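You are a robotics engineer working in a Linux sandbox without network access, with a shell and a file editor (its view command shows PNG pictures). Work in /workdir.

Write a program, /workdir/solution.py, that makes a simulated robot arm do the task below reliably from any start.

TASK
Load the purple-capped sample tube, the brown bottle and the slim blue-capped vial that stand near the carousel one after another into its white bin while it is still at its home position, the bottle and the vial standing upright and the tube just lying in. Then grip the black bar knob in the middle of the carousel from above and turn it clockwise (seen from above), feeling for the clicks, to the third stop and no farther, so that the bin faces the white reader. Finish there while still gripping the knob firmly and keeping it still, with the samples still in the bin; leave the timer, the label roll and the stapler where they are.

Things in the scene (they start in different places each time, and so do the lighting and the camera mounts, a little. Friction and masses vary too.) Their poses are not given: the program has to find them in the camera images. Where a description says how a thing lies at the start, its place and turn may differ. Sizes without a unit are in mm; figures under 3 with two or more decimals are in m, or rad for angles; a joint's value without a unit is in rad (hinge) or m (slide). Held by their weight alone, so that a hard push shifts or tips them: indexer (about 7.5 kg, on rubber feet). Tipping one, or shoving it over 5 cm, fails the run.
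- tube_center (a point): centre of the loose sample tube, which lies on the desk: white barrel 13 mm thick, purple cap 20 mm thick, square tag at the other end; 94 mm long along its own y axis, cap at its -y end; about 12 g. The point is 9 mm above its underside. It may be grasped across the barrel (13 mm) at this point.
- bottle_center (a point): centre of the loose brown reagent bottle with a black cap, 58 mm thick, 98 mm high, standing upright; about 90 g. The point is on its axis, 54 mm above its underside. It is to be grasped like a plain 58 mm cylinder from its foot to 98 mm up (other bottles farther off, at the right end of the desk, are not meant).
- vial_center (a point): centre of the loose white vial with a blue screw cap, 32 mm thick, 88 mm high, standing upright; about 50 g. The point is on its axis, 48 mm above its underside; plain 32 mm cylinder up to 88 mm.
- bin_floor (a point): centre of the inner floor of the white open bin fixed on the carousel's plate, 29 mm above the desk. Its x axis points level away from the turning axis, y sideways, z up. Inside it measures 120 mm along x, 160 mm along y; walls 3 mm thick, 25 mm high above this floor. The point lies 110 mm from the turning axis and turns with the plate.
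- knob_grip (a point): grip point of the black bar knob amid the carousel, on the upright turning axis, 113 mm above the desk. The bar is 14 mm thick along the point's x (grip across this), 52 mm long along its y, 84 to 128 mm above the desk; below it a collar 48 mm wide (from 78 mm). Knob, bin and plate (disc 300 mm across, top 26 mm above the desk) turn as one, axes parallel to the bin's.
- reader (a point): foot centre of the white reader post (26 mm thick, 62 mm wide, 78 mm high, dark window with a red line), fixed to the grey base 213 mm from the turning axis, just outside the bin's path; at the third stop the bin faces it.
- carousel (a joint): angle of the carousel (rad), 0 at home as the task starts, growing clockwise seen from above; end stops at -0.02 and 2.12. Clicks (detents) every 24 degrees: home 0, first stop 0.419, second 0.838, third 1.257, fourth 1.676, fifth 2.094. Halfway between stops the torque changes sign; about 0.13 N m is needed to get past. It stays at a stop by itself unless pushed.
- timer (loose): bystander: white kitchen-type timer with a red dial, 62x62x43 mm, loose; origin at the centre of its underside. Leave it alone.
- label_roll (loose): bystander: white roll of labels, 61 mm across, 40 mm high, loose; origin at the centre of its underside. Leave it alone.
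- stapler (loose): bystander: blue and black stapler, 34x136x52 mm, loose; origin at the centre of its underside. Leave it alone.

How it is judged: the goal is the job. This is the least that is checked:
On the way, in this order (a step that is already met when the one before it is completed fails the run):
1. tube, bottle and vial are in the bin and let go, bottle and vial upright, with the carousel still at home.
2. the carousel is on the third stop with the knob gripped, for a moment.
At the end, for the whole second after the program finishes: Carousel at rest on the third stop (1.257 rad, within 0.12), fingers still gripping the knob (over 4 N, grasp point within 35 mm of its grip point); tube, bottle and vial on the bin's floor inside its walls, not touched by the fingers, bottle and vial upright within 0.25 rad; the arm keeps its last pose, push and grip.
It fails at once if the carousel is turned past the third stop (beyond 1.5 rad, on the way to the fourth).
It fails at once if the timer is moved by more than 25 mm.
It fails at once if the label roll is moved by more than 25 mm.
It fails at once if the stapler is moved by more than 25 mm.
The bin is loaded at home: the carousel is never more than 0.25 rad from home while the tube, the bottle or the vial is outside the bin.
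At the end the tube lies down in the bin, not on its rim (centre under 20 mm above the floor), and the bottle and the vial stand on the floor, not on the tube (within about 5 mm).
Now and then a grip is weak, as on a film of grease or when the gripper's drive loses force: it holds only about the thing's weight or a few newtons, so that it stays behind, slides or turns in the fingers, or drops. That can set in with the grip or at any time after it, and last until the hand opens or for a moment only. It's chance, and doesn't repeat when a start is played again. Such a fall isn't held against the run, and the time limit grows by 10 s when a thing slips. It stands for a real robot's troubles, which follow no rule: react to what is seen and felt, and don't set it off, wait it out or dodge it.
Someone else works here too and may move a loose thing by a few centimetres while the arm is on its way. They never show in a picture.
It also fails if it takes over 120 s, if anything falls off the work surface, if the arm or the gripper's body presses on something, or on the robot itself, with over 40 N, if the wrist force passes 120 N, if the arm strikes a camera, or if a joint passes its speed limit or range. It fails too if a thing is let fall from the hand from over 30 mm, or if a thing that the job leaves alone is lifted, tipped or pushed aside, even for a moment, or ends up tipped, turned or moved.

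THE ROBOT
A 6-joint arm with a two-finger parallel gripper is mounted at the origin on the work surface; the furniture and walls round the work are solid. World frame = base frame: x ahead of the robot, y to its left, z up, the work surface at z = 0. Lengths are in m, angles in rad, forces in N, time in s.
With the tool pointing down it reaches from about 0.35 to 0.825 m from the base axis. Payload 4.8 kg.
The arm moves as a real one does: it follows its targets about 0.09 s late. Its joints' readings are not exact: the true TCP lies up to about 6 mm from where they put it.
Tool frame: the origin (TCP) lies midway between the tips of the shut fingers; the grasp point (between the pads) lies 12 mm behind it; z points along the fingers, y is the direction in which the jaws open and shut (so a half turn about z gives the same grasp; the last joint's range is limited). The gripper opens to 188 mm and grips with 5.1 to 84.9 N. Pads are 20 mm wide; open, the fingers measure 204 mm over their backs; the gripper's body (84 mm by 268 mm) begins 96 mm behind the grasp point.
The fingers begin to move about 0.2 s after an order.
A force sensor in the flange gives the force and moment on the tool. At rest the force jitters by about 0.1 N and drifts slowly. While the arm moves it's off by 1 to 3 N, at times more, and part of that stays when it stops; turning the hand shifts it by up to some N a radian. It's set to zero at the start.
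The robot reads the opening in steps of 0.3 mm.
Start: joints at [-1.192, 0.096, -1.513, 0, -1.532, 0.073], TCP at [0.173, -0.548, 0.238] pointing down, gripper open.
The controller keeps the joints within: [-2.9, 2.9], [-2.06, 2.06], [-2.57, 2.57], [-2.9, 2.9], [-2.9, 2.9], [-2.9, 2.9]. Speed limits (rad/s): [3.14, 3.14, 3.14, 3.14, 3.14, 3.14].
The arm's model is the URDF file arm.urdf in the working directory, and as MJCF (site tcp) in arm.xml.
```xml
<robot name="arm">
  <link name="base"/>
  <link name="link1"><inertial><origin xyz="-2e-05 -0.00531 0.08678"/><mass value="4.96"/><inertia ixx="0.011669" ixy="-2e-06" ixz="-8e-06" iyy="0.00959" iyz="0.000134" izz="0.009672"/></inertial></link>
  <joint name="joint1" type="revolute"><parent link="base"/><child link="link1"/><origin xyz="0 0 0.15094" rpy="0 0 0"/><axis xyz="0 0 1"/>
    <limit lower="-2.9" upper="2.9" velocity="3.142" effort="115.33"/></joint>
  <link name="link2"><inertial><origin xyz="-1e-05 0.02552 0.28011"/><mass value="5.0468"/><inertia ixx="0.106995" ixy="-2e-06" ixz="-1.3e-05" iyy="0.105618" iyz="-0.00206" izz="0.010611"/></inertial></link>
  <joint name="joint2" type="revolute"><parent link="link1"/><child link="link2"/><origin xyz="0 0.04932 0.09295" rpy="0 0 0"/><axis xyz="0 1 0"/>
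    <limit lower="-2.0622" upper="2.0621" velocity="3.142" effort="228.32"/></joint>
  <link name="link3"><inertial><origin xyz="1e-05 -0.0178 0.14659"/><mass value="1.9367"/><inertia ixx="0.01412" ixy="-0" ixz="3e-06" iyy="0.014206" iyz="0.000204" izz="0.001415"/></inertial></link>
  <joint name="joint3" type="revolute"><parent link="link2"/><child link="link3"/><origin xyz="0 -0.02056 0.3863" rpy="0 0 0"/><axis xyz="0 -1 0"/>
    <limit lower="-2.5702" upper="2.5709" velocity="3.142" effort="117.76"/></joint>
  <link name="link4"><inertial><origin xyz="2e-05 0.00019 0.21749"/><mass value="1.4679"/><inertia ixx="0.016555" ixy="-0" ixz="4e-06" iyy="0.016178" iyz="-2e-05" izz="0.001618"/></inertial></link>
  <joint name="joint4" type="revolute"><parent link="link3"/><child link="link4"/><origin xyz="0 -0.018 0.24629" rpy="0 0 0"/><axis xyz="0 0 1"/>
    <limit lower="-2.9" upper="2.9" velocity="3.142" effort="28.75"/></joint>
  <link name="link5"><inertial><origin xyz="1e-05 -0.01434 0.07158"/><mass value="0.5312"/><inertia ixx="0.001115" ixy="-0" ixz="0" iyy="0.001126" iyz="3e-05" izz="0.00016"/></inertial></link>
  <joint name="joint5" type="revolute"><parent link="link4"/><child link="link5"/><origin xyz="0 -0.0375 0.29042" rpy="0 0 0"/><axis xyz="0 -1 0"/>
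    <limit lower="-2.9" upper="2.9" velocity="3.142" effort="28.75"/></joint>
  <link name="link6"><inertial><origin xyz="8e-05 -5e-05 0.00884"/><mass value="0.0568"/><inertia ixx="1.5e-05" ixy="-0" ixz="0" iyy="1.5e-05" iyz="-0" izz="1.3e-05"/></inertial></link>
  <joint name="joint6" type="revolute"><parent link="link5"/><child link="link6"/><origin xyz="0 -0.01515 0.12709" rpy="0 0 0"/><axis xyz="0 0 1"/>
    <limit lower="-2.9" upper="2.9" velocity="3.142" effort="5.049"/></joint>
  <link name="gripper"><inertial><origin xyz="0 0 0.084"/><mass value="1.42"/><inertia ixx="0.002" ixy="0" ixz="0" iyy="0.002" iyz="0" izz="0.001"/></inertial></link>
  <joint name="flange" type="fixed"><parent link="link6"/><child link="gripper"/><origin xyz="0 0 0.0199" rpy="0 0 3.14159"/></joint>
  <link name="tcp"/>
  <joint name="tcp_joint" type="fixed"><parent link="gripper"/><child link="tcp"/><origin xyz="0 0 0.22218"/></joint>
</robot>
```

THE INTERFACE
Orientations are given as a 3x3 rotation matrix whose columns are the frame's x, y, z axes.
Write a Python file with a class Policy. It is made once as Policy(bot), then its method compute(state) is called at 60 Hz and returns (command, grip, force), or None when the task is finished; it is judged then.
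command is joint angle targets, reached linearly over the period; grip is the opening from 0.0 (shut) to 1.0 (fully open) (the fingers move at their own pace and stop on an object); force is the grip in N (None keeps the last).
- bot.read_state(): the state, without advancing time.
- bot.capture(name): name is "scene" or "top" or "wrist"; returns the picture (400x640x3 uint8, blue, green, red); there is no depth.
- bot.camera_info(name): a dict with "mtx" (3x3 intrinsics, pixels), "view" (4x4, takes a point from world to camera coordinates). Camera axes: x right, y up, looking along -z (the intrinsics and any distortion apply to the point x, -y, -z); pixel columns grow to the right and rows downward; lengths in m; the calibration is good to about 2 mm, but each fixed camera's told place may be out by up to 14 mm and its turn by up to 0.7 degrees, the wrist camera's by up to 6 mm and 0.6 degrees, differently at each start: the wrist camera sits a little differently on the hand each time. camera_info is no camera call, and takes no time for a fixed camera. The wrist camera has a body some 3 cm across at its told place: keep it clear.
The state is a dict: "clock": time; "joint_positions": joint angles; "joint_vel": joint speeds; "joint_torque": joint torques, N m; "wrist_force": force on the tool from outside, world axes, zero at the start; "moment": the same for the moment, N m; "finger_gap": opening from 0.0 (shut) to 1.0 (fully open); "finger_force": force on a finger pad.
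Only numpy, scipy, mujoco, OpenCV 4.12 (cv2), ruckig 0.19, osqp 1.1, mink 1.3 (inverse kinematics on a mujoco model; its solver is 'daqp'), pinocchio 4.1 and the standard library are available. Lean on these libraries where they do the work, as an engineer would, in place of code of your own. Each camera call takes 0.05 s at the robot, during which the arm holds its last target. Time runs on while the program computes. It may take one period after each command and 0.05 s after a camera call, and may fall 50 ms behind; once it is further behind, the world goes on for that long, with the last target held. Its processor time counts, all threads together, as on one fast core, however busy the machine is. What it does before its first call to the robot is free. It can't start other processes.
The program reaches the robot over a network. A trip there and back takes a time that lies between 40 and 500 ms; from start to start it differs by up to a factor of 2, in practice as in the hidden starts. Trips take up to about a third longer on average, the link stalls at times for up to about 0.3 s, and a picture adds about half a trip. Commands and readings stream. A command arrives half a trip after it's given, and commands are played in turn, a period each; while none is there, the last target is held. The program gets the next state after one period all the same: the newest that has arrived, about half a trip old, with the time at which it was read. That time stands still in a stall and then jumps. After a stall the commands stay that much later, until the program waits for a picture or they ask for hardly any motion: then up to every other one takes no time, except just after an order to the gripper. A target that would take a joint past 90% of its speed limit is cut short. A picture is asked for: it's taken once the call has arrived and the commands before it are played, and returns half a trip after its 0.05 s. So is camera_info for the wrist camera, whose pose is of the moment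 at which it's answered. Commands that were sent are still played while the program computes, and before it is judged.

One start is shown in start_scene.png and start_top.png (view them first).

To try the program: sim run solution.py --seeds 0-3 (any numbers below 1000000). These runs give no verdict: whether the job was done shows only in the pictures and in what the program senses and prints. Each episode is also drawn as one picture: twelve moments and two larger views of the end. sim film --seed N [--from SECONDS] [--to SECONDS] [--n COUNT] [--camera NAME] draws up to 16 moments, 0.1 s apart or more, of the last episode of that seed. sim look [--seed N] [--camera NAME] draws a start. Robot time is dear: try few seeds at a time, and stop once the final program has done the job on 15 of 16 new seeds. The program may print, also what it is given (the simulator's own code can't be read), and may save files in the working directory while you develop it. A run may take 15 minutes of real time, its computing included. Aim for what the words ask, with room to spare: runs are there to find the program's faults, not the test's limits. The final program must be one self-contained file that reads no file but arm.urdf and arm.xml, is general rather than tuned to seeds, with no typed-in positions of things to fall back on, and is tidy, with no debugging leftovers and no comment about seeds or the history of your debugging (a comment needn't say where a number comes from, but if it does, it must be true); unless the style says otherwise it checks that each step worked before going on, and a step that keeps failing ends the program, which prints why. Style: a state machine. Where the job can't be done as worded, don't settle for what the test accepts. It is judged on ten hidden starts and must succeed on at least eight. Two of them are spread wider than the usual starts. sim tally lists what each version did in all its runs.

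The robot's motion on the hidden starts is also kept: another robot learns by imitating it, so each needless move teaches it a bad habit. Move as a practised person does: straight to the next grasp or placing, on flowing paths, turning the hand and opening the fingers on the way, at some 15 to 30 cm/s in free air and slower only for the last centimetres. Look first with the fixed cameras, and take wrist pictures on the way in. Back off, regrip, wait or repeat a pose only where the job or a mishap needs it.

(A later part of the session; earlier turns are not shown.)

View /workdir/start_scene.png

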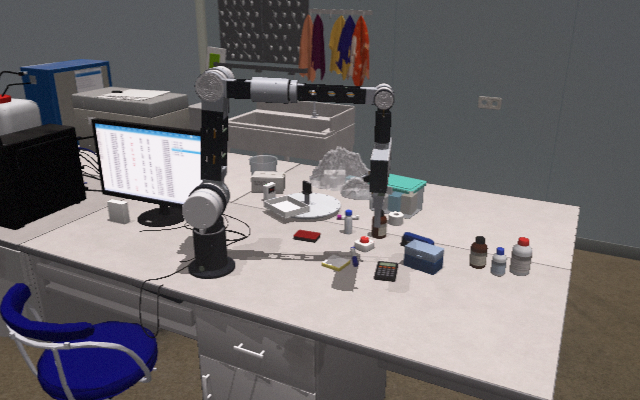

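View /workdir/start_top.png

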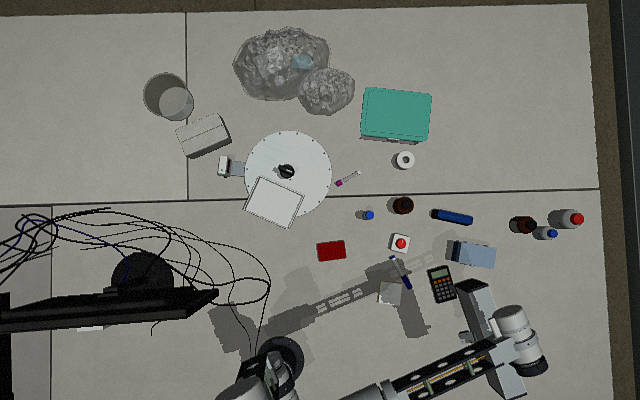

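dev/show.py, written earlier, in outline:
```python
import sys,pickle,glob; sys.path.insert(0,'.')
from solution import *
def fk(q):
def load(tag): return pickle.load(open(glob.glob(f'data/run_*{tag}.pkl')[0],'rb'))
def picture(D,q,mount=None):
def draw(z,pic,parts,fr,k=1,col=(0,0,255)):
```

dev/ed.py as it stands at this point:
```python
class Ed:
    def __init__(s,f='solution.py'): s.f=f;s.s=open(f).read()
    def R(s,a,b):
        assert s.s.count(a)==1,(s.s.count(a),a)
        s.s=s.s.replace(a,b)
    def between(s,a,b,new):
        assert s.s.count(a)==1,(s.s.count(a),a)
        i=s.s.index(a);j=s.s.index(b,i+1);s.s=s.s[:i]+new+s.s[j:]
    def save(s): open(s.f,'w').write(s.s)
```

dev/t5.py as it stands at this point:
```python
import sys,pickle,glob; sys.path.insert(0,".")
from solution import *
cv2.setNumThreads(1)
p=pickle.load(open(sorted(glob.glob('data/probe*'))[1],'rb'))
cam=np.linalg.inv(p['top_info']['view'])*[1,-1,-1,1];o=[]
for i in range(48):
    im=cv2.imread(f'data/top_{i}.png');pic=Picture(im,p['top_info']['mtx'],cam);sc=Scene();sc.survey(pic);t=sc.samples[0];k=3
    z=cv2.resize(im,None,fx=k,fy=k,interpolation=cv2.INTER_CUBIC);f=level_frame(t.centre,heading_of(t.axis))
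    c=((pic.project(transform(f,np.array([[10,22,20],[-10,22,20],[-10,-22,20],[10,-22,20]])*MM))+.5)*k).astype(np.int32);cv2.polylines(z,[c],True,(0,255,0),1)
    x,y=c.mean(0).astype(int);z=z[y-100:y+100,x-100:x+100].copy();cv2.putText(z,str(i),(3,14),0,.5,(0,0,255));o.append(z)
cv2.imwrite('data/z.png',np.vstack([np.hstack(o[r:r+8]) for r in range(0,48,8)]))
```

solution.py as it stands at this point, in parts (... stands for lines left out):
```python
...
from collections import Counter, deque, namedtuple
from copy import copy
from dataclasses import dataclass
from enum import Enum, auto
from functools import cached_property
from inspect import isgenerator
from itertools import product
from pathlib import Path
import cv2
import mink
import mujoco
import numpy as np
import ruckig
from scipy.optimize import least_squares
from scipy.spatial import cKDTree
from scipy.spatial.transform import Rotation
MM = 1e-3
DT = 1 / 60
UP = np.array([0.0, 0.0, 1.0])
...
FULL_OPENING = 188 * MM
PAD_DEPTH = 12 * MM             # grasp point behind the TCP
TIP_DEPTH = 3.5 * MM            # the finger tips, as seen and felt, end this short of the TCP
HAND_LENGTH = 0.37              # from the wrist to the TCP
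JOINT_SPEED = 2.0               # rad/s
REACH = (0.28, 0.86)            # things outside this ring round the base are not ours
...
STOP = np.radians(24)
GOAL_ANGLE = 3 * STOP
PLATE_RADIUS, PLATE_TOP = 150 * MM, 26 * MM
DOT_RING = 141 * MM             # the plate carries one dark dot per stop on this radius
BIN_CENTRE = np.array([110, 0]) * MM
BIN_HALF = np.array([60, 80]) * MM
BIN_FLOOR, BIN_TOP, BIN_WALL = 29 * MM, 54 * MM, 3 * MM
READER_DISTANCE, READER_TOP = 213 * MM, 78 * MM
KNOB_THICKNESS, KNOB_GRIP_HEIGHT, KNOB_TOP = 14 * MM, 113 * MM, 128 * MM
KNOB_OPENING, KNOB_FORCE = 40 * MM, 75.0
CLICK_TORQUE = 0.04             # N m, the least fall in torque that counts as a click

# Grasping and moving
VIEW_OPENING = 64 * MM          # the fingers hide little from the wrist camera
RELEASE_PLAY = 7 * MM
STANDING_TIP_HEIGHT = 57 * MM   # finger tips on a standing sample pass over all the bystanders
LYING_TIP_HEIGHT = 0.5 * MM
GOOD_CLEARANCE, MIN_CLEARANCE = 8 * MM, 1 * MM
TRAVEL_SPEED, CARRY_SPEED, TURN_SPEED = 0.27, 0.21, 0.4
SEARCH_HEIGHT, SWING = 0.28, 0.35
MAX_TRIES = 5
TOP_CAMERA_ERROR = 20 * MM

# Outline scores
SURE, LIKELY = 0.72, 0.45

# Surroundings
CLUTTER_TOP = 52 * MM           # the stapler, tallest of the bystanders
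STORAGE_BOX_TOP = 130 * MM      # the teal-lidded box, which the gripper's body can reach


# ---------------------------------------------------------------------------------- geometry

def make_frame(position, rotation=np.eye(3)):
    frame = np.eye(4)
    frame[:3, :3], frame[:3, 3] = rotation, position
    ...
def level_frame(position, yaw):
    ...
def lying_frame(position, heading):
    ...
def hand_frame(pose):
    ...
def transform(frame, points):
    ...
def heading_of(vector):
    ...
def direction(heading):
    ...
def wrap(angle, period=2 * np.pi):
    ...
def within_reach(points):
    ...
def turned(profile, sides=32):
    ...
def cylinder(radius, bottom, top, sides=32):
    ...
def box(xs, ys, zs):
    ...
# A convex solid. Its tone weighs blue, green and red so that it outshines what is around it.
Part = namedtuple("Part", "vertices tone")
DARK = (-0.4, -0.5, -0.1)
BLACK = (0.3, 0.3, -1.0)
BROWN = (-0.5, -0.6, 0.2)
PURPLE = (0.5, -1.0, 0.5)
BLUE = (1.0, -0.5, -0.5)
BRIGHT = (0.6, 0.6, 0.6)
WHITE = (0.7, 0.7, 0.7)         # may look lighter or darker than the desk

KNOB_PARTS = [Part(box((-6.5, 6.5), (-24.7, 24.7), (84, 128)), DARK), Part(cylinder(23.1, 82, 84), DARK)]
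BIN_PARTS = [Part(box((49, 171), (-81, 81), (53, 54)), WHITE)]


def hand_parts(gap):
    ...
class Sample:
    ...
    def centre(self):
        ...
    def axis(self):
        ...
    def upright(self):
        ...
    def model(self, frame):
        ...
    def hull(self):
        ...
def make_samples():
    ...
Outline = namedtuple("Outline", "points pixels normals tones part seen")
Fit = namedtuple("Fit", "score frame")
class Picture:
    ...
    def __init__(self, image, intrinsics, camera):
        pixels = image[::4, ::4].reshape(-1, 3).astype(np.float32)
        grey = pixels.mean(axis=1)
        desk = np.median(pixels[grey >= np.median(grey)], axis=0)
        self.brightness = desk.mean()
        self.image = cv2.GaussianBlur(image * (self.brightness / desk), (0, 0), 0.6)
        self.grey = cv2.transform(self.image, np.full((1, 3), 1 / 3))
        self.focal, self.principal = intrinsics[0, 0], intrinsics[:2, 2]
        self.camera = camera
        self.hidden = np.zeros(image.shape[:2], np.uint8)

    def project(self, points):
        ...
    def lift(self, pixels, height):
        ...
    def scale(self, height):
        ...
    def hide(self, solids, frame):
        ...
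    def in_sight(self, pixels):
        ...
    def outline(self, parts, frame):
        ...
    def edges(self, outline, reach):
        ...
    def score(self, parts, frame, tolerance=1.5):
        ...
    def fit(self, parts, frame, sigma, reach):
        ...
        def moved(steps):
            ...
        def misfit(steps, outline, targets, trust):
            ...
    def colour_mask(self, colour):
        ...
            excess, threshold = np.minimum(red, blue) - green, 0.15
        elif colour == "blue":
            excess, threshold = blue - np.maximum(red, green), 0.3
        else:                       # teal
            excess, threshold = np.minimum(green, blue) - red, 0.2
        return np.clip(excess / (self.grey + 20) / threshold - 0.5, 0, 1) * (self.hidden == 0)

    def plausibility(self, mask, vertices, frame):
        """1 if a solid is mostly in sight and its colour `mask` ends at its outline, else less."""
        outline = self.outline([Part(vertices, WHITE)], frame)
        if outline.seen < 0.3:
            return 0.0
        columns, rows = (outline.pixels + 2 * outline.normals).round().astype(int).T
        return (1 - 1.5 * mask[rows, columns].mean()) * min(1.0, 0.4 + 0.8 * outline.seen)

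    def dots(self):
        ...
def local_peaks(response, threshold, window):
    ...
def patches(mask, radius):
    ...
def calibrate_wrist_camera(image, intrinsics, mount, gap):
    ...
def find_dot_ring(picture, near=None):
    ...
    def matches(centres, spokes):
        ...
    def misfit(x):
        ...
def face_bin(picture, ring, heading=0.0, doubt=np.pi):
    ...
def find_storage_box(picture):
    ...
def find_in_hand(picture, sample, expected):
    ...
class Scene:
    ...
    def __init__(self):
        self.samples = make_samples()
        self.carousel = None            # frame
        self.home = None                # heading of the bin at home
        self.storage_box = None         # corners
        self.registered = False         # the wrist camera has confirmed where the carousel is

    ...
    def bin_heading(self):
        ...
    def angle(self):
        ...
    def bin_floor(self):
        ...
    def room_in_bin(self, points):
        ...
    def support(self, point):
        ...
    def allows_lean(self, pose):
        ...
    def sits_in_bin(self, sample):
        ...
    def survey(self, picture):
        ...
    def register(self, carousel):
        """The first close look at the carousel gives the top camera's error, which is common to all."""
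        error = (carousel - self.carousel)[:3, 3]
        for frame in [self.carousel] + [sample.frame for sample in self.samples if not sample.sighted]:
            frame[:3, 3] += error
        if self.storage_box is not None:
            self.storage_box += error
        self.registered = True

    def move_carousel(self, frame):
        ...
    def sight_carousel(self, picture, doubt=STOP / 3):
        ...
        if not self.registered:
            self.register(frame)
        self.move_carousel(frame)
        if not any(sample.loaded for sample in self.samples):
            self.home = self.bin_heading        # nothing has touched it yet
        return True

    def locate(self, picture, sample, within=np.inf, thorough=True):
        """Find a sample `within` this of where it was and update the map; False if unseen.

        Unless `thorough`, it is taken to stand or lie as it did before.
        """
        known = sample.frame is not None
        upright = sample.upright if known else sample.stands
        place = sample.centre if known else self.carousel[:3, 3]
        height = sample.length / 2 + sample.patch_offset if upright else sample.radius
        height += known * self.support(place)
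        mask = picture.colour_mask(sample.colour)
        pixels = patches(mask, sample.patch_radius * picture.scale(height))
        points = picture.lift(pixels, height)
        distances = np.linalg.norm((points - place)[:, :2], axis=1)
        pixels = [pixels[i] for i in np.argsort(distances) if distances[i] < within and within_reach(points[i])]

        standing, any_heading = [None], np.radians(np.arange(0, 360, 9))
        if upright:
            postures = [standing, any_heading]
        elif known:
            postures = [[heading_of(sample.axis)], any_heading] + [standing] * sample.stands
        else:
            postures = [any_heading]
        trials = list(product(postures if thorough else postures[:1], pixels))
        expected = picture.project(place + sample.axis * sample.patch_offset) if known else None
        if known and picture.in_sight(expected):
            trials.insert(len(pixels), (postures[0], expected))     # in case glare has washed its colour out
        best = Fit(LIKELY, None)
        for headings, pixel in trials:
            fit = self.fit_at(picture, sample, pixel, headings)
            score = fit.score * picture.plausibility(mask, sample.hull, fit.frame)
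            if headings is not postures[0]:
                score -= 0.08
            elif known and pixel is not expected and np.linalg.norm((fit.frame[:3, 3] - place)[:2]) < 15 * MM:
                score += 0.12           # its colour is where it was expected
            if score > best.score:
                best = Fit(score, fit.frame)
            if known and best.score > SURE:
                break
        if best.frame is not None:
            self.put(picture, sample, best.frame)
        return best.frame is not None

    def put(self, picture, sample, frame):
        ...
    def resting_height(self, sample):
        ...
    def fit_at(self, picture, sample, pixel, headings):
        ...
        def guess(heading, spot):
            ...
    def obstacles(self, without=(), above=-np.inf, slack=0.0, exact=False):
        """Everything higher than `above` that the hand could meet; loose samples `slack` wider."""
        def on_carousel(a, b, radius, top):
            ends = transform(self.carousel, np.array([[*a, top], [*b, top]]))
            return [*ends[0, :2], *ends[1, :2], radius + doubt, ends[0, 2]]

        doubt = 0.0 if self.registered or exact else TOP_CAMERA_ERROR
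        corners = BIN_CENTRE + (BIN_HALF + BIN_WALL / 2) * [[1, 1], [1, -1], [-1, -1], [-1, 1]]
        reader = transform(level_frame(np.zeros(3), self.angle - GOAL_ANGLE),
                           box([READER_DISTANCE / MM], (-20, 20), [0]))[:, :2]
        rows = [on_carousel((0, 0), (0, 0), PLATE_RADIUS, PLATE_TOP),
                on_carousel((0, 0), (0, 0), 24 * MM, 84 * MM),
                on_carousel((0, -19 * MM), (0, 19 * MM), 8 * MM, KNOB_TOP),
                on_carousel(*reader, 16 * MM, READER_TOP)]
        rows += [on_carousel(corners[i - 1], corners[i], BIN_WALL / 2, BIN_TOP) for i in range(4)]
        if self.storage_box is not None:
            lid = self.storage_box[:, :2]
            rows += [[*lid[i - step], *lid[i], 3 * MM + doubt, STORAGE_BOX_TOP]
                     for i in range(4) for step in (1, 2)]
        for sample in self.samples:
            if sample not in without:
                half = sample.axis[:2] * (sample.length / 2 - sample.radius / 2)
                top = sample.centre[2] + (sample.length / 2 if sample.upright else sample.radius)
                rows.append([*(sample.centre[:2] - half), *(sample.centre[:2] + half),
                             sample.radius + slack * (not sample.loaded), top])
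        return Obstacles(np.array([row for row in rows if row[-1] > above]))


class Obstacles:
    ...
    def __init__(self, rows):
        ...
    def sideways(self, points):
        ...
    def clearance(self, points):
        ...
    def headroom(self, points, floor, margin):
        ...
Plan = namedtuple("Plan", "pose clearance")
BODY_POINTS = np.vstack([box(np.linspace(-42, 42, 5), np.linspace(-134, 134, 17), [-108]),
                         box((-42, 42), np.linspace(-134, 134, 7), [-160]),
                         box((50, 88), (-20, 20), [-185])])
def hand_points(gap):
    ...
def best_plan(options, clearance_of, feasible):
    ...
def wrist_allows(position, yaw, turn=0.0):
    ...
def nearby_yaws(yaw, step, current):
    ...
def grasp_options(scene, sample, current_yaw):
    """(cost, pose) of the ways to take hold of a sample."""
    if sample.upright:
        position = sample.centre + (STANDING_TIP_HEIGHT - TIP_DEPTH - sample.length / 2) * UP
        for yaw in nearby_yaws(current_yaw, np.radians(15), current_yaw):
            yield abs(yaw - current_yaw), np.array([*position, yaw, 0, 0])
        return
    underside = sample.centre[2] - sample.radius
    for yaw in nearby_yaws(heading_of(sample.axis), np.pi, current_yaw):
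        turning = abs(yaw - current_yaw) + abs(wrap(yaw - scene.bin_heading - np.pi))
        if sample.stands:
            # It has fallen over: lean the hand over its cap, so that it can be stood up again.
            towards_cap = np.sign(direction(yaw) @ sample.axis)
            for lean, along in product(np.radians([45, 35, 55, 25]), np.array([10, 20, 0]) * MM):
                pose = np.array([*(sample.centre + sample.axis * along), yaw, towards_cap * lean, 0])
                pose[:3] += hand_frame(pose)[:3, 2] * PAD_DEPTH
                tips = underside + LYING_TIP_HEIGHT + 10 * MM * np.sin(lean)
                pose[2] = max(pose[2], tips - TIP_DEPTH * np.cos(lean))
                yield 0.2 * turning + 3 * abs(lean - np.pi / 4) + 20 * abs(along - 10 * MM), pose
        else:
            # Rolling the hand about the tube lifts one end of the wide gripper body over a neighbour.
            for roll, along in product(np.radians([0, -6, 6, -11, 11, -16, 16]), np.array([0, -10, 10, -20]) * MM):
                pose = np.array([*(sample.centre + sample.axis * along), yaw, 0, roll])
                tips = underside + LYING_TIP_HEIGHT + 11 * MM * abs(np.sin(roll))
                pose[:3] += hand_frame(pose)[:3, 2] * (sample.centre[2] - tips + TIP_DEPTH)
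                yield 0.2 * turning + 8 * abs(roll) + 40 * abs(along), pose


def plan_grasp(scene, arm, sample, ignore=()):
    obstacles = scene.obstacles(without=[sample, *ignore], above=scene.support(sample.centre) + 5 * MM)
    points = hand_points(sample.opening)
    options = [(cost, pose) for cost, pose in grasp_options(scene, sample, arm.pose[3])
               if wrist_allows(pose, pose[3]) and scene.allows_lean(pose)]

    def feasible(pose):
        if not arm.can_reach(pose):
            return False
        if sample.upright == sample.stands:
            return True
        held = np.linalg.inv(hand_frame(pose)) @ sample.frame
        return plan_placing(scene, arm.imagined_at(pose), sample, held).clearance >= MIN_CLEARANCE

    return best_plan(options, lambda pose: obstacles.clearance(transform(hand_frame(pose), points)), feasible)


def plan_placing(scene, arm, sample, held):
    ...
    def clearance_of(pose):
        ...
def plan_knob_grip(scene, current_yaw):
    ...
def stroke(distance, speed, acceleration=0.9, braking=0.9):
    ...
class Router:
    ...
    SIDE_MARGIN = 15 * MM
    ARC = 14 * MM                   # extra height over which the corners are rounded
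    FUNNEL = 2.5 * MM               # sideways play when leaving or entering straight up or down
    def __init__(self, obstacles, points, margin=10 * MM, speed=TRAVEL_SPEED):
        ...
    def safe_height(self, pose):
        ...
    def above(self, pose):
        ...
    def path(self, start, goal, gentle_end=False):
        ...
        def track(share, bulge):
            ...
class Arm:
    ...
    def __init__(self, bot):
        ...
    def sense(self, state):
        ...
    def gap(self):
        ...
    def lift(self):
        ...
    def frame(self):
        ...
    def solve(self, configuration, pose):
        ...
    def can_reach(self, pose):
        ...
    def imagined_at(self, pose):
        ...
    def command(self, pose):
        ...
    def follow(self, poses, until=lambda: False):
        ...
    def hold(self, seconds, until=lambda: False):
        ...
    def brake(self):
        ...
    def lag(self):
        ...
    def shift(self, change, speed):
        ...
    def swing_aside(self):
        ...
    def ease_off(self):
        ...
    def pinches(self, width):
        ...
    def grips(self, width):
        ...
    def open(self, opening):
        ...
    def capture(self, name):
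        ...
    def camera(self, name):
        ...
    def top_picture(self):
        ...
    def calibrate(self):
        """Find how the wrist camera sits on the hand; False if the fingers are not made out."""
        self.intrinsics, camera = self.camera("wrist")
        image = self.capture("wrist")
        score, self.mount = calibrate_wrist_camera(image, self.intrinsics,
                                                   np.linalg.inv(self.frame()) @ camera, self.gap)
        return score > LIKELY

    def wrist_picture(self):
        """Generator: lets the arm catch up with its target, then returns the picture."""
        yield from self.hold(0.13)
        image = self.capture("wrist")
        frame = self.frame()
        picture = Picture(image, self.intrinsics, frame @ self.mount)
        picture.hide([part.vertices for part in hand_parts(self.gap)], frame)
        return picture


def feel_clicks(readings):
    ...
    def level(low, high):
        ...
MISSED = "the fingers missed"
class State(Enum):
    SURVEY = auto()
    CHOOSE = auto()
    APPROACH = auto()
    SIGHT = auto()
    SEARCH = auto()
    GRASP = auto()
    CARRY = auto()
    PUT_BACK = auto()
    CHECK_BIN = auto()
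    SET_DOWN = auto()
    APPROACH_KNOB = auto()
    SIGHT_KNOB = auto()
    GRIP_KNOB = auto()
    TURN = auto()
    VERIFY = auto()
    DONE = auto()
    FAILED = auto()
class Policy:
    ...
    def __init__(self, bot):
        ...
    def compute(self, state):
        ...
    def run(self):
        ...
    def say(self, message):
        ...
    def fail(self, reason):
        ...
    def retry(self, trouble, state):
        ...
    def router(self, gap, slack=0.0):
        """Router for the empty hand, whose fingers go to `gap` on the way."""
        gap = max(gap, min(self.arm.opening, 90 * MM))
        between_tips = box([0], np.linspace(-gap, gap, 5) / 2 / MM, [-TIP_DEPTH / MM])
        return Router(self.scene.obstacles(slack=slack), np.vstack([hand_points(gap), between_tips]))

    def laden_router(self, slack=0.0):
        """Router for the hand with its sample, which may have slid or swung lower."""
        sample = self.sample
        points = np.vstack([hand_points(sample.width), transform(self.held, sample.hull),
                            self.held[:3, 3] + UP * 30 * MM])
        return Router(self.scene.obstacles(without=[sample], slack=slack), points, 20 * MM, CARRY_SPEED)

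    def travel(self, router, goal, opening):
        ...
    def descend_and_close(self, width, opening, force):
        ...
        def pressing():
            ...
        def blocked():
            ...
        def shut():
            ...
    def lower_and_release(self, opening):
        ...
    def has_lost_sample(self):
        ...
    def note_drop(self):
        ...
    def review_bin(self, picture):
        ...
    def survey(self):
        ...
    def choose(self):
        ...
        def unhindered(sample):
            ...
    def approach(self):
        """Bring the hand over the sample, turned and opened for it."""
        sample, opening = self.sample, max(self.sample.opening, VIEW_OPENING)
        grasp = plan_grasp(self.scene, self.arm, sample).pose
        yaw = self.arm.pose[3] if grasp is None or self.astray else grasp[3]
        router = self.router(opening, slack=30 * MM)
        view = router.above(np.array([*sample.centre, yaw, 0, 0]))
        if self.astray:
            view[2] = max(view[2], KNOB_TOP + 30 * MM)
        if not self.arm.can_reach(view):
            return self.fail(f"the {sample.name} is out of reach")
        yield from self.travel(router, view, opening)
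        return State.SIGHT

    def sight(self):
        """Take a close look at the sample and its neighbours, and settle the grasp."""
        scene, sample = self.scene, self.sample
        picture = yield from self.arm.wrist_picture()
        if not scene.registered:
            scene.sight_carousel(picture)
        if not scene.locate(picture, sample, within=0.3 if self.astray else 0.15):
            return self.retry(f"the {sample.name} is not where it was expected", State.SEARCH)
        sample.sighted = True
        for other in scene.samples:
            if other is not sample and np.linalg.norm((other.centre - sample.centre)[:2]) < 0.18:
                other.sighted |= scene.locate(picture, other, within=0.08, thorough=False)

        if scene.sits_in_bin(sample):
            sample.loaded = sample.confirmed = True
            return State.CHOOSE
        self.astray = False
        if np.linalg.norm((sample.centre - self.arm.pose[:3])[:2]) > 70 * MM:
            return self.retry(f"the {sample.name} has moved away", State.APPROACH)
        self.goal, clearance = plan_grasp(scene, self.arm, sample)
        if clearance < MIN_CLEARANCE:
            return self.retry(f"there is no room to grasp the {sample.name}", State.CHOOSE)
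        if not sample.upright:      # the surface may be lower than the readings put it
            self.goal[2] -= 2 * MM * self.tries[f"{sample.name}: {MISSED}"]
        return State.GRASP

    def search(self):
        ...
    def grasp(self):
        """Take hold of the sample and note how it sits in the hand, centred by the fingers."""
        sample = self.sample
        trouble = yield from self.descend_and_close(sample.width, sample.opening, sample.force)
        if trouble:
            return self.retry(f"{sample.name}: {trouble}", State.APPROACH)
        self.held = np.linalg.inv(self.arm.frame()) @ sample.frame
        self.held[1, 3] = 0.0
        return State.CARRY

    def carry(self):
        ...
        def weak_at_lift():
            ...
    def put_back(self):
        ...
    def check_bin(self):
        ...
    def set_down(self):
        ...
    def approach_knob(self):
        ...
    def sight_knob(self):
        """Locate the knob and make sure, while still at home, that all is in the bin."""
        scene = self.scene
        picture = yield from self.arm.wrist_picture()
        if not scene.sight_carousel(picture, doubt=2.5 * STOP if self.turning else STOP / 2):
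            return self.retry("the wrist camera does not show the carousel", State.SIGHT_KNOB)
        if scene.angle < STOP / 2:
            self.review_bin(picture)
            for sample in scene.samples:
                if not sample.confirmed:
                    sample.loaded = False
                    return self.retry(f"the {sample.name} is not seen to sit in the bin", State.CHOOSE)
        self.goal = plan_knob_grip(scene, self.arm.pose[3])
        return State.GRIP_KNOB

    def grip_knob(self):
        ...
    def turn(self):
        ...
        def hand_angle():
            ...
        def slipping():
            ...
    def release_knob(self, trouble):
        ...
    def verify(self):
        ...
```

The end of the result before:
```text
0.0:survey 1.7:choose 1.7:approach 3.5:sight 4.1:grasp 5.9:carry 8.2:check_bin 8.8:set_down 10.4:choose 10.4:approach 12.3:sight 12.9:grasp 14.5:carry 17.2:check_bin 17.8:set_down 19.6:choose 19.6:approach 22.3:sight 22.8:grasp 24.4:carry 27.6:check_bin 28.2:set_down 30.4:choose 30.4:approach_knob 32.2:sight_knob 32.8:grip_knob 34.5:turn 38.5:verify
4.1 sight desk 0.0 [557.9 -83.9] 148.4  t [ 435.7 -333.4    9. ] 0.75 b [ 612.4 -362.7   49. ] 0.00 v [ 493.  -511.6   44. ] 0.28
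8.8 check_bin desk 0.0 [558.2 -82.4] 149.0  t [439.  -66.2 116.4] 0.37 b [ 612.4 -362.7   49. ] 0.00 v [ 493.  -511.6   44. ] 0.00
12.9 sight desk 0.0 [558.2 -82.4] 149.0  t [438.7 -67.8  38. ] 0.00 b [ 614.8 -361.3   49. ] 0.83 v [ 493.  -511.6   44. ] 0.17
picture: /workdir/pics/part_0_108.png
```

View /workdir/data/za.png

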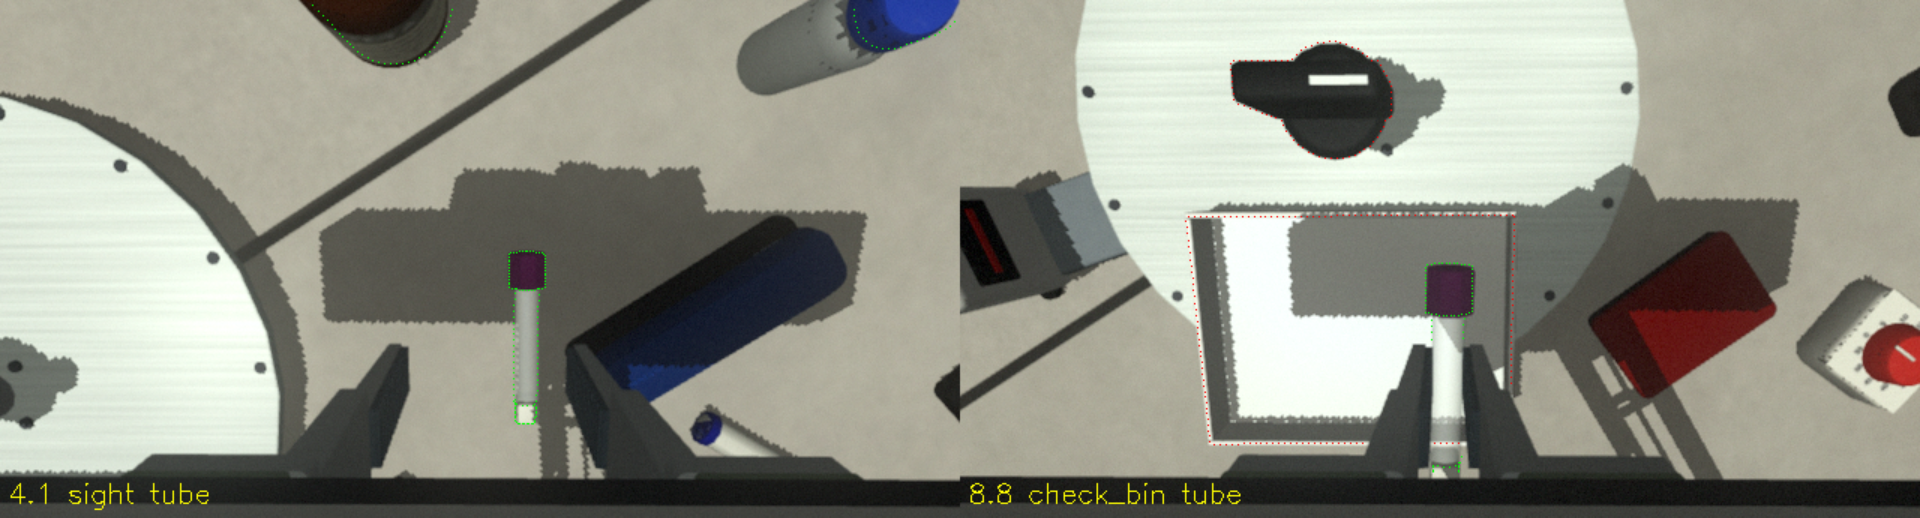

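```bash
cd /workdir && cat > dev/cl.py <<'E'
from show import *
o=[]
for f in sorted(glob.glob('data/run_*.pkl'))[2:]:
    D=pickle.load(open(f,'rb'))
    qs=[q for q in D['pics'][2:] if q['phase']=='sight' and q['cam']=='wrist']
    for q in qs[:1]+qs[2:3]:
        pic=picture(D,q);im=cv2.GaussianBlur(pic.image,(0,0),2.5);b,g,r=cv2.split(im);gr=im.mean(2)
        ch=np.hypot((b-r)/(gr+10),(2*g-b-r)/(gr+10))
        z=cv2.convertScaleAbs(q['im'],alpha=170/pic.brightness)
        m=np.dstack([np.clip(ch/.15,0,1)*255,(gr>1.15*pic.brightness)*255,(gr<.22*pic.brightness)*255]).astype(np.uint8);m[pic.hidden>0]=60
        o.append(cv2.resize(np.vstack([z[:320],m[:320]]),None,fx=.5,fy=.5,interpolation=cv2.INTER_AREA))
o=o[:30];o+=[0*o[0]]*(-len(o)%6)
cv2.imwrite('data/z.png',np.vstack([np.hstack(o[r:r+6]) for r in range(0,len(o),6)]))
E
python dev/cl.py
```

View /workdir/data/z.png

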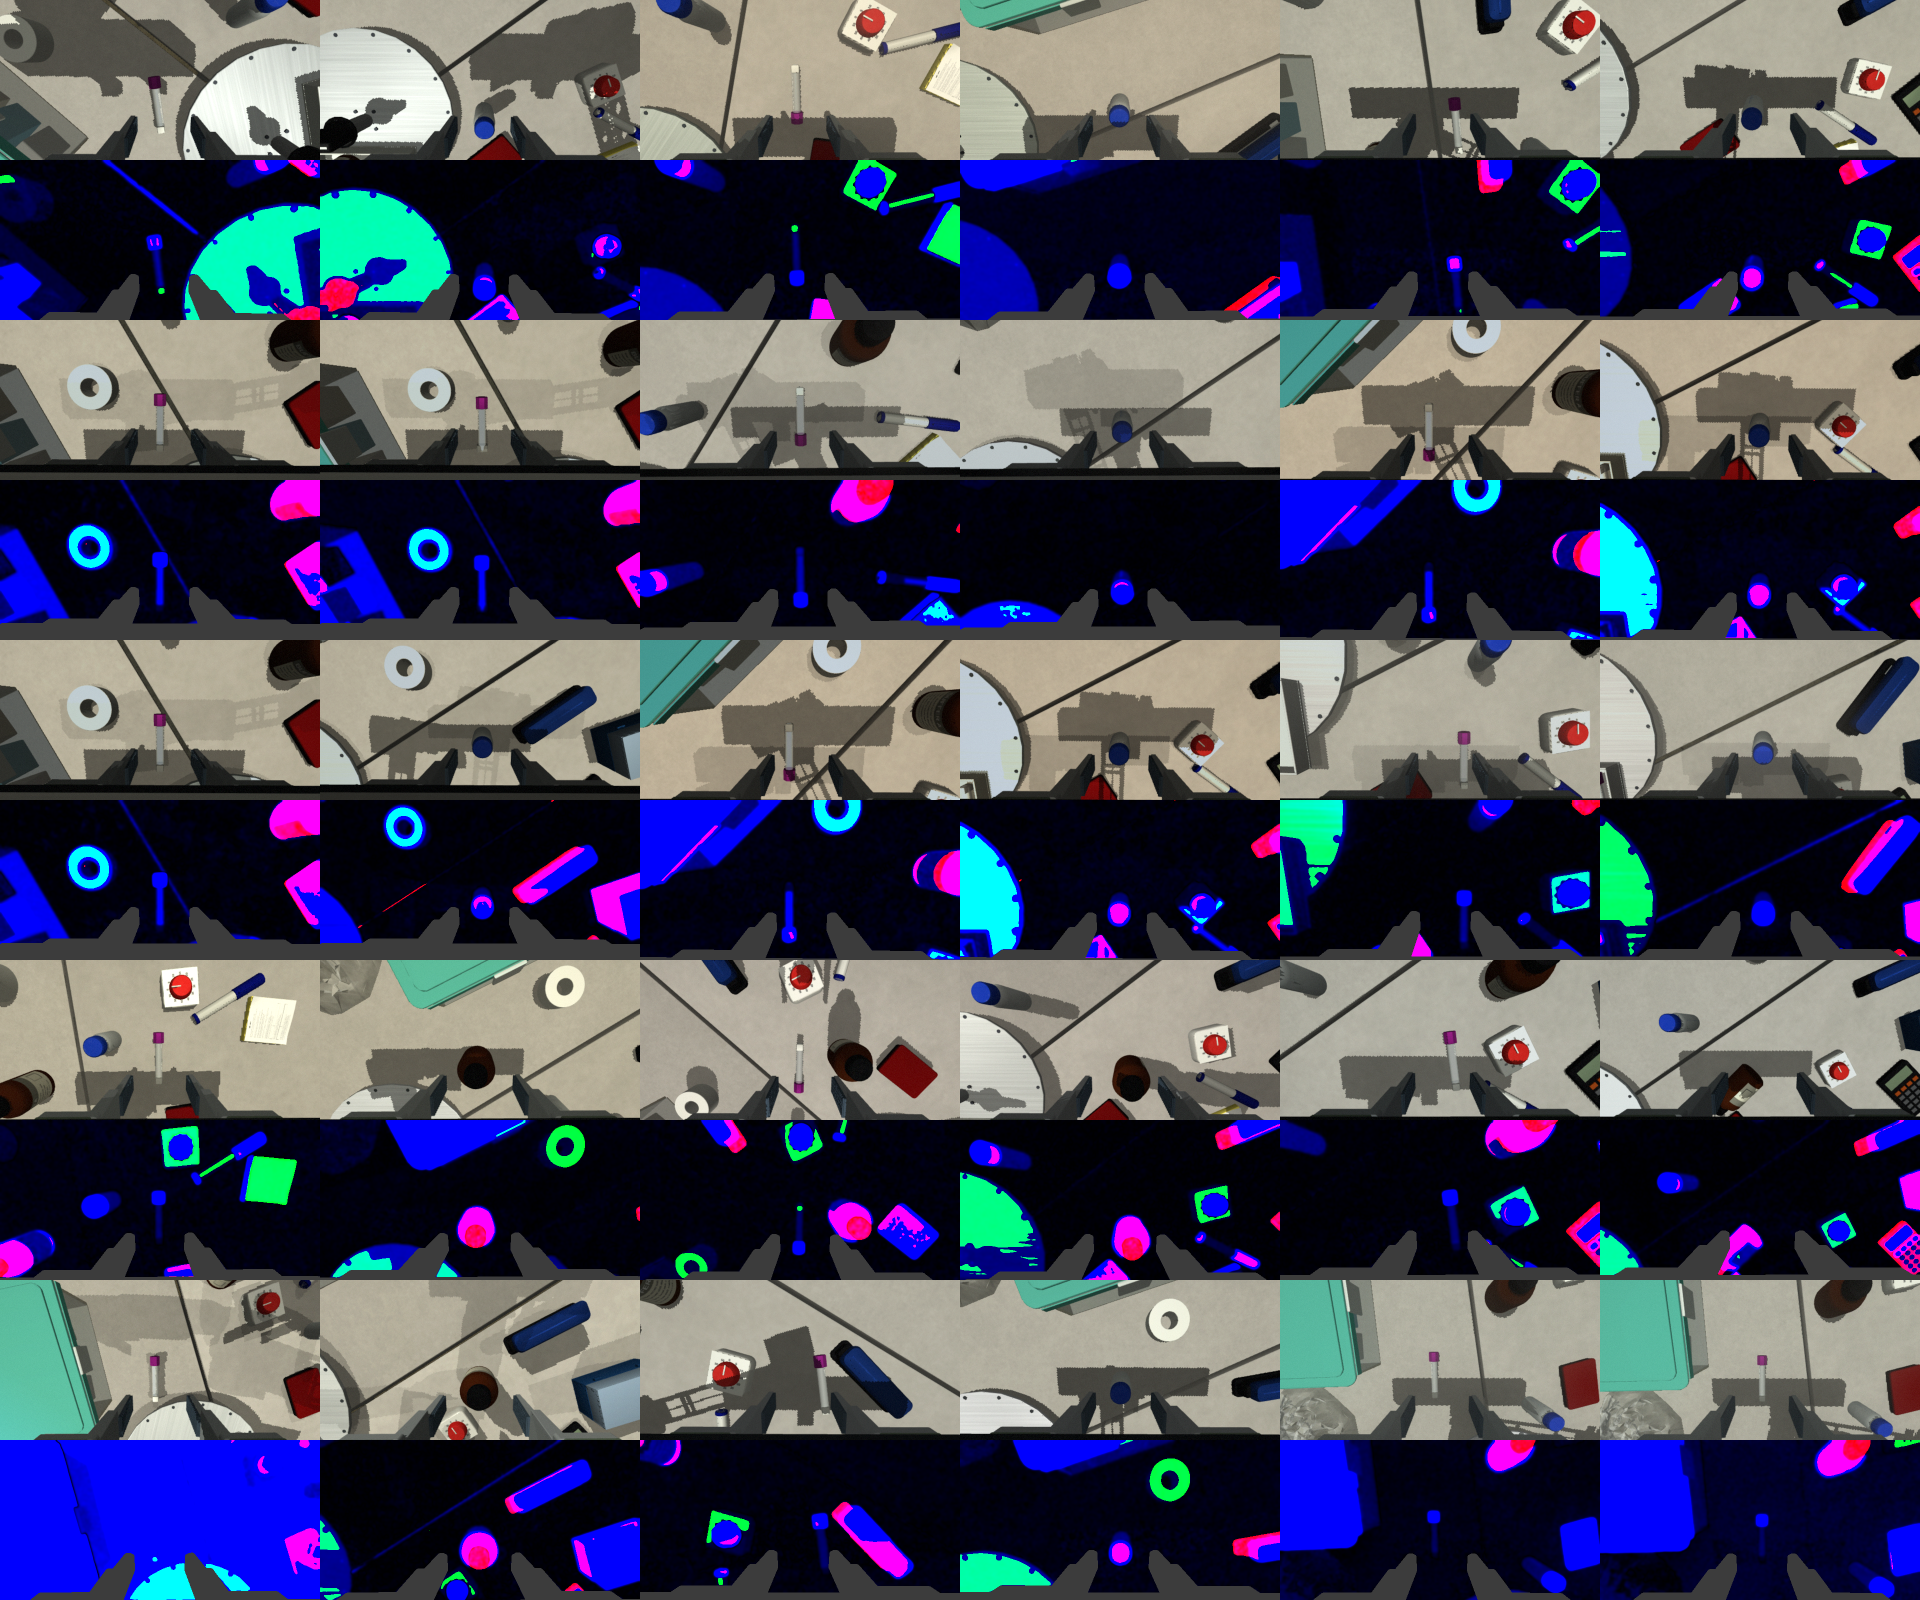

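```bash
cd /workdir && cp solution.py dev/v4.py && python - <<'E'
import sys; sys.path.insert(0,'dev')
from ed import Ed
e=Ed()
e.R("""        grey = pixels.mean(axis=1)
""","""        pixels = pixels[np.ptp(pixels, axis=1) < 0.35 * pixels.max(axis=1) + 5]
        grey = pixels.mean(axis=1)
""")
e.R("""    def plausibility(self""",'''    def clutter(self, sample):
        """Points (x, y) near a sample on the desk that are not bare desk, lit or shaded."""
        self.hide([sample.hull * 1.15], sample.frame)
        blue, green, red = cv2.split(cv2.GaussianBlur(self.image, (0, 0), 2))
        grey = (blue + green + red) / 3
        tint = np.hypot(blue - red, 2 * green - blue - red) / (grey + 10)
        dark = grey < 0.22 * self.brightness
        white = ((grey > 1.12 * self.brightness) | (tint > 0.06)) & (tint < 0.3) & ~dark
        disc = cv2.getStructuringElement(cv2.MORPH_ELLIPSE, (int(9 * MM * self.scale(0.0)) | 1,) * 2)
        points = []
        # Of a white thing only the top stands out. Seams are too thin to count; things go on behind the hand.
        for mask, height in ((dark | (tint > 0.3), 0.0), (white, WHITE_CLUTTER_TOP)):
            mask = cv2.morphologyEx((mask & (self.hidden == 0)).astype(np.uint8), cv2.MORPH_OPEN, disc)
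            mask |= cv2.dilate(mask, disc, iterations=2) & self.hidden
            points.append(self.lift(3 * np.argwhere(mask[::3, ::3])[:, ::-1], height)[:, :2])
        return np.vstack(points)

    def plausibility(self''')
e.R("CLUTTER_TOP = 52 * MM           # the stapler, tallest of the bystanders\n","CLUTTER_TOP = 52 * MM           # the stapler, tallest of the bystanders\nWHITE_CLUTTER_TOP = 40 * MM     # the label roll and the timer\n")
e.R("BRIGHT = (0.6","TEAL = (0.5, 0.5, -1.0)\nBRIGHT = (0.6")
e.R("""        self.storage_box = None         # corners
""","""        self.storage_box = None         # corners of its lid
        self.box_sighted = False        # the wrist camera has confirmed where they are
""")
e.R("""        if self.storage_box is not None:
            self.storage_box += error
""","""        if self.storage_box is not None and not self.box_sighted:
            self.storage_box += error
""")
e.R("""    def locate(self, picture""",'''    def sight_storage_box(self, picture):
        """Correct the box's place by the edges of its lid, if a wrist picture shows them."""
        if self.storage_box is None or self.box_sighted:
            return
        centre, scale = self.storage_box.mean(axis=0), picture.scale(STORAGE_BOX_TOP)
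        lid = [Part(self.storage_box - centre, TEAL)]
        fit = picture.fit(lid, make_frame(centre), [15 * MM, 15 * MM, 0, 0, 0, 0.02], 1.5 * TOP_CAMERA_ERROR * scale)
        if picture.score(lid, fit.frame, 3 * MM * scale) > SURE:
            self.storage_box, self.box_sighted = transform(fit.frame, lid[0].vertices), True

    def locate(self, picture''')
e.R("""            rows += [[*lid[i - step], *lid[i], 3 * MM + doubt, STORAGE_BOX_TOP]""","""            rows += [[*lid[i - step], *lid[i], 3 * MM + doubt * (not self.box_sighted), STORAGE_BOX_TOP]""")
e.between("            # Rolling the hand about the tube","def plan_grasp",'''            # Rolling the hand about the tube lifts one end of the wide gripper body over a tall neighbour;
            # a grasp off its middle, or with one finger close to it, avoids a low one.
            for roll, along, aside in product(np.radians([0, -6, 6, -11, 11, -16, 16, -21, 21]),
                                              np.array([0, -10, 10, -20, 15, -28]) * MM, (0, -4 * MM, 4 * MM)):
                if roll and aside:
                    continue
                position = sample.centre + sample.axis * along + direction(yaw + np.pi / 2) * aside
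                pose = np.array([*position, yaw, 0, roll])
                tips = underside + LYING_TIP_HEIGHT + 11 * MM * abs(np.sin(roll))
                pose[:3] += hand_frame(pose)[:3, 2] * (sample.centre[2] - tips + TIP_DEPTH)
                yield 0.2 * turning + 8 * abs(roll) + 40 * abs(along) + 150 * abs(aside), pose


''')
e.between("def plan_grasp(","    def feasible(pose):",'''def plan_grasp(scene, arm, sample, ignore=(), clutter=()):
    """How to take hold of a sample, clear of the map's obstacles and as far as can be of the `clutter`."""
    obstacles = scene.obstacles(without=[sample, *ignore], above=scene.support(sample.centre) + 5 * MM)
    points = hand_points(sample.opening)
    options = [(cost, pose) for cost, pose in grasp_options(scene, sample, arm.pose[3])
               if wrist_allows(pose, pose[3]) and scene.allows_lean(pose)]
    if len(clutter):
        tree = cKDTree(clutter)

        def crowding(pose):
            low = transform(hand_frame(pose), points)
            distances = tree.query(low[low[:, 2] < CLUTTER_TOP, :2], distance_upper_bound=GOOD_CLEARANCE)[0]
            return np.maximum(1 - distances / GOOD_CLEARANCE, 0).sum()

        options = [(cost + crowding(pose), pose) for cost, pose in options]

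''')
e.R("""        self.goal, clearance = plan_grasp(scene, self.arm, sample)
""","""        lies_on_desk = not sample.upright and not scene.support(sample.centre)
        clutter = picture.clutter(sample) if lies_on_desk else ()
        self.goal, clearance = plan_grasp(scene, self.arm, sample, clutter=clutter)
""")
e.R("""        picture = yield from self.arm.wrist_picture()
        if not scene.registered:
            scene.sight_carousel(picture)
""","""        picture = yield from self.arm.wrist_picture(then_opening=sample.opening)
        if not scene.registered:
            scene.sight_carousel(picture)
        scene.sight_storage_box(picture)
""")
e.between("    def wrist_picture(self):","        image = self.capture(\"wrist\")\n        frame",'''    def wrist_picture(self, then_opening=None):
        """Generator: lets the arm catch up with its target, then returns the picture.

        The fingers, slow to start, go to `then_opening` while the picture is on its way.
        """
        yield from self.hold(7 * DT)
        self.opening = then_opening or self.opening
        yield from self.hold(DT)
''')
e.R("""        sample, opening = self.sample, max(self.sample.opening, VIEW_OPENING)
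""","""        sample = self.sample
        opening = max(sample.opening, VIEW_OPENING) if sample.upright else WIDE_VIEW_OPENING
""")
e.R("VIEW_OPENING = 64 * MM          # the fingers hide little from the wrist camera\n","VIEW_OPENING = 64 * MM          # the fingers hide little from the wrist camera ...\nWIDE_VIEW_OPENING = 90 * MM     # ... nor the desk beside a lying sample\n")
e.R("gap = max(gap, min(self.arm.opening, 90 * MM))","gap = max(gap, min(self.arm.opening, WIDE_VIEW_OPENING))")
e.save()
E
cat > dev/cl2.py <<'E'
from show import *
import time
p=pickle.load(open(sorted(glob.glob('data/probe*'))[1],'rb'))
class Bot:
    def read_state(s): return p['st']
o=[]
for f in sorted(glob.glob('data/run_*.pkl'))[2:]:
    D=pickle.load(open(f,'rb'));q=D['pics'][2];P=Policy(Bot());sc,arm=P.scene,P.arm;sc.survey(picture(D,D['pics'][0]));t=sc.samples[0]
    H=fk(q['st']['joint_positions']);arm=arm.imagined_at(np.array([*H[:3,3],heading_of(H[:3,0]),0,0]))
    pic=picture(D,q);t0=time.time();sc.sight_carousel(pic);b=sc.storage_box.copy();sc.sight_storage_box(pic);sc.locate(pic,t,.15);t1=time.time();c=pic.clutter(t);g=plan_grasp(sc,arm,t,clutter=c)
    d=np.linalg.inv(hand_frame(g.pose))@t.frame
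    print(f[-8:-4],'reg',sc.registered,'box',sc.box_sighted,(sc.storage_box-b).mean(0)[:2]*1e3,'roll %.0f'%np.degrees(g.pose[5]),d[:2,3]*1e3,'cl %.0f'%(g.clearance*1e3),'%.2f %.2f'%(t1-t0,time.time()-t1))
    z=cv2.convertScaleAbs(q['im'],alpha=170/pic.brightness)
    for a in pic.project(np.c_[c,np.zeros(len(c))]): cv2.circle(z,tuple(a.round().astype(int)),0,(0,255,255),-1)
    lo=transform(hand_frame(g.pose),hand_points(.028));lo=lo[lo[:,2]<.052]*[1,1,0]
    for a in pic.project(lo): cv2.circle(z,tuple(a.round().astype(int)),2,(0,255,0),-1)
    cv2.polylines(z,[pic.project(sc.storage_box).round().astype(np.int32)],True,(0,0,255))
    o.append(cv2.resize(z[:330],None,fx=.75,fy=.75,interpolation=cv2.INTER_AREA))
o+=[0*o[0]]*(-len(o)%4)
cv2.imwrite('data/z.png',np.vstack([np.hstack(o[r:r+4]) for r in range(0,len(o),4)]))
E
python dev/cl2.py
```

View /workdir/data/z.png

```text
5374 reg True box True [-1.4  0.2] roll 16 [-10.  -0.] cl 11 0.08 0.06
6720 reg True box False [0. 0.] roll 0 [0. 0.] cl 56 0.03 0.03
7385 reg False box False [0. 0.] roll 0 [ 0. -0.] cl 7 0.03 0.03
2229 reg False box False [0. 0.] roll 16 [0. 0.] cl 11 0.02 0.03
5572 reg False box False [0. 0.] roll 0 [0. 0.] cl 17 0.03 0.02
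6272 reg False box True [-0.4 -2.8] roll 0 [ 0. -0.] cl 12 0.04 0.02
7107 reg False box False [0. 0.] roll 16 [0. 0.] cl 11 0.03 0.03
3659 reg False box True [ 1.3 -1.5] roll 0 [0. 0.] cl 11 0.04 0.02
3985 reg False box False [0. 0.] roll 0 [ 0. -0.] cl 79 0.18 0.02
5709 reg False box False [0. 0.] roll 0 [0. 0.] cl 17 0.03 0.03
0993 reg False box False [0. 0.] roll -6 [-0.  0.] cl 15 0.04 0.03
0857 reg False box False [0. 0.] roll 0 [0. 0.] cl 30 0.14 0.02
0196 reg True box True [ 1.9 -0.3] roll 21 [0. 0.] cl 14 0.06 0.06
9742 reg False box False [0. 0.] roll 0 [-0.  0.] cl 126 0.17 0.03
4144 reg False box True [17.4 -8.2] roll 21 [0. 0.] cl 15 0.06 0.03
0235 reg True box False [0. 0.] roll 0 [0. 4.] cl 64 0.03 0.02
```

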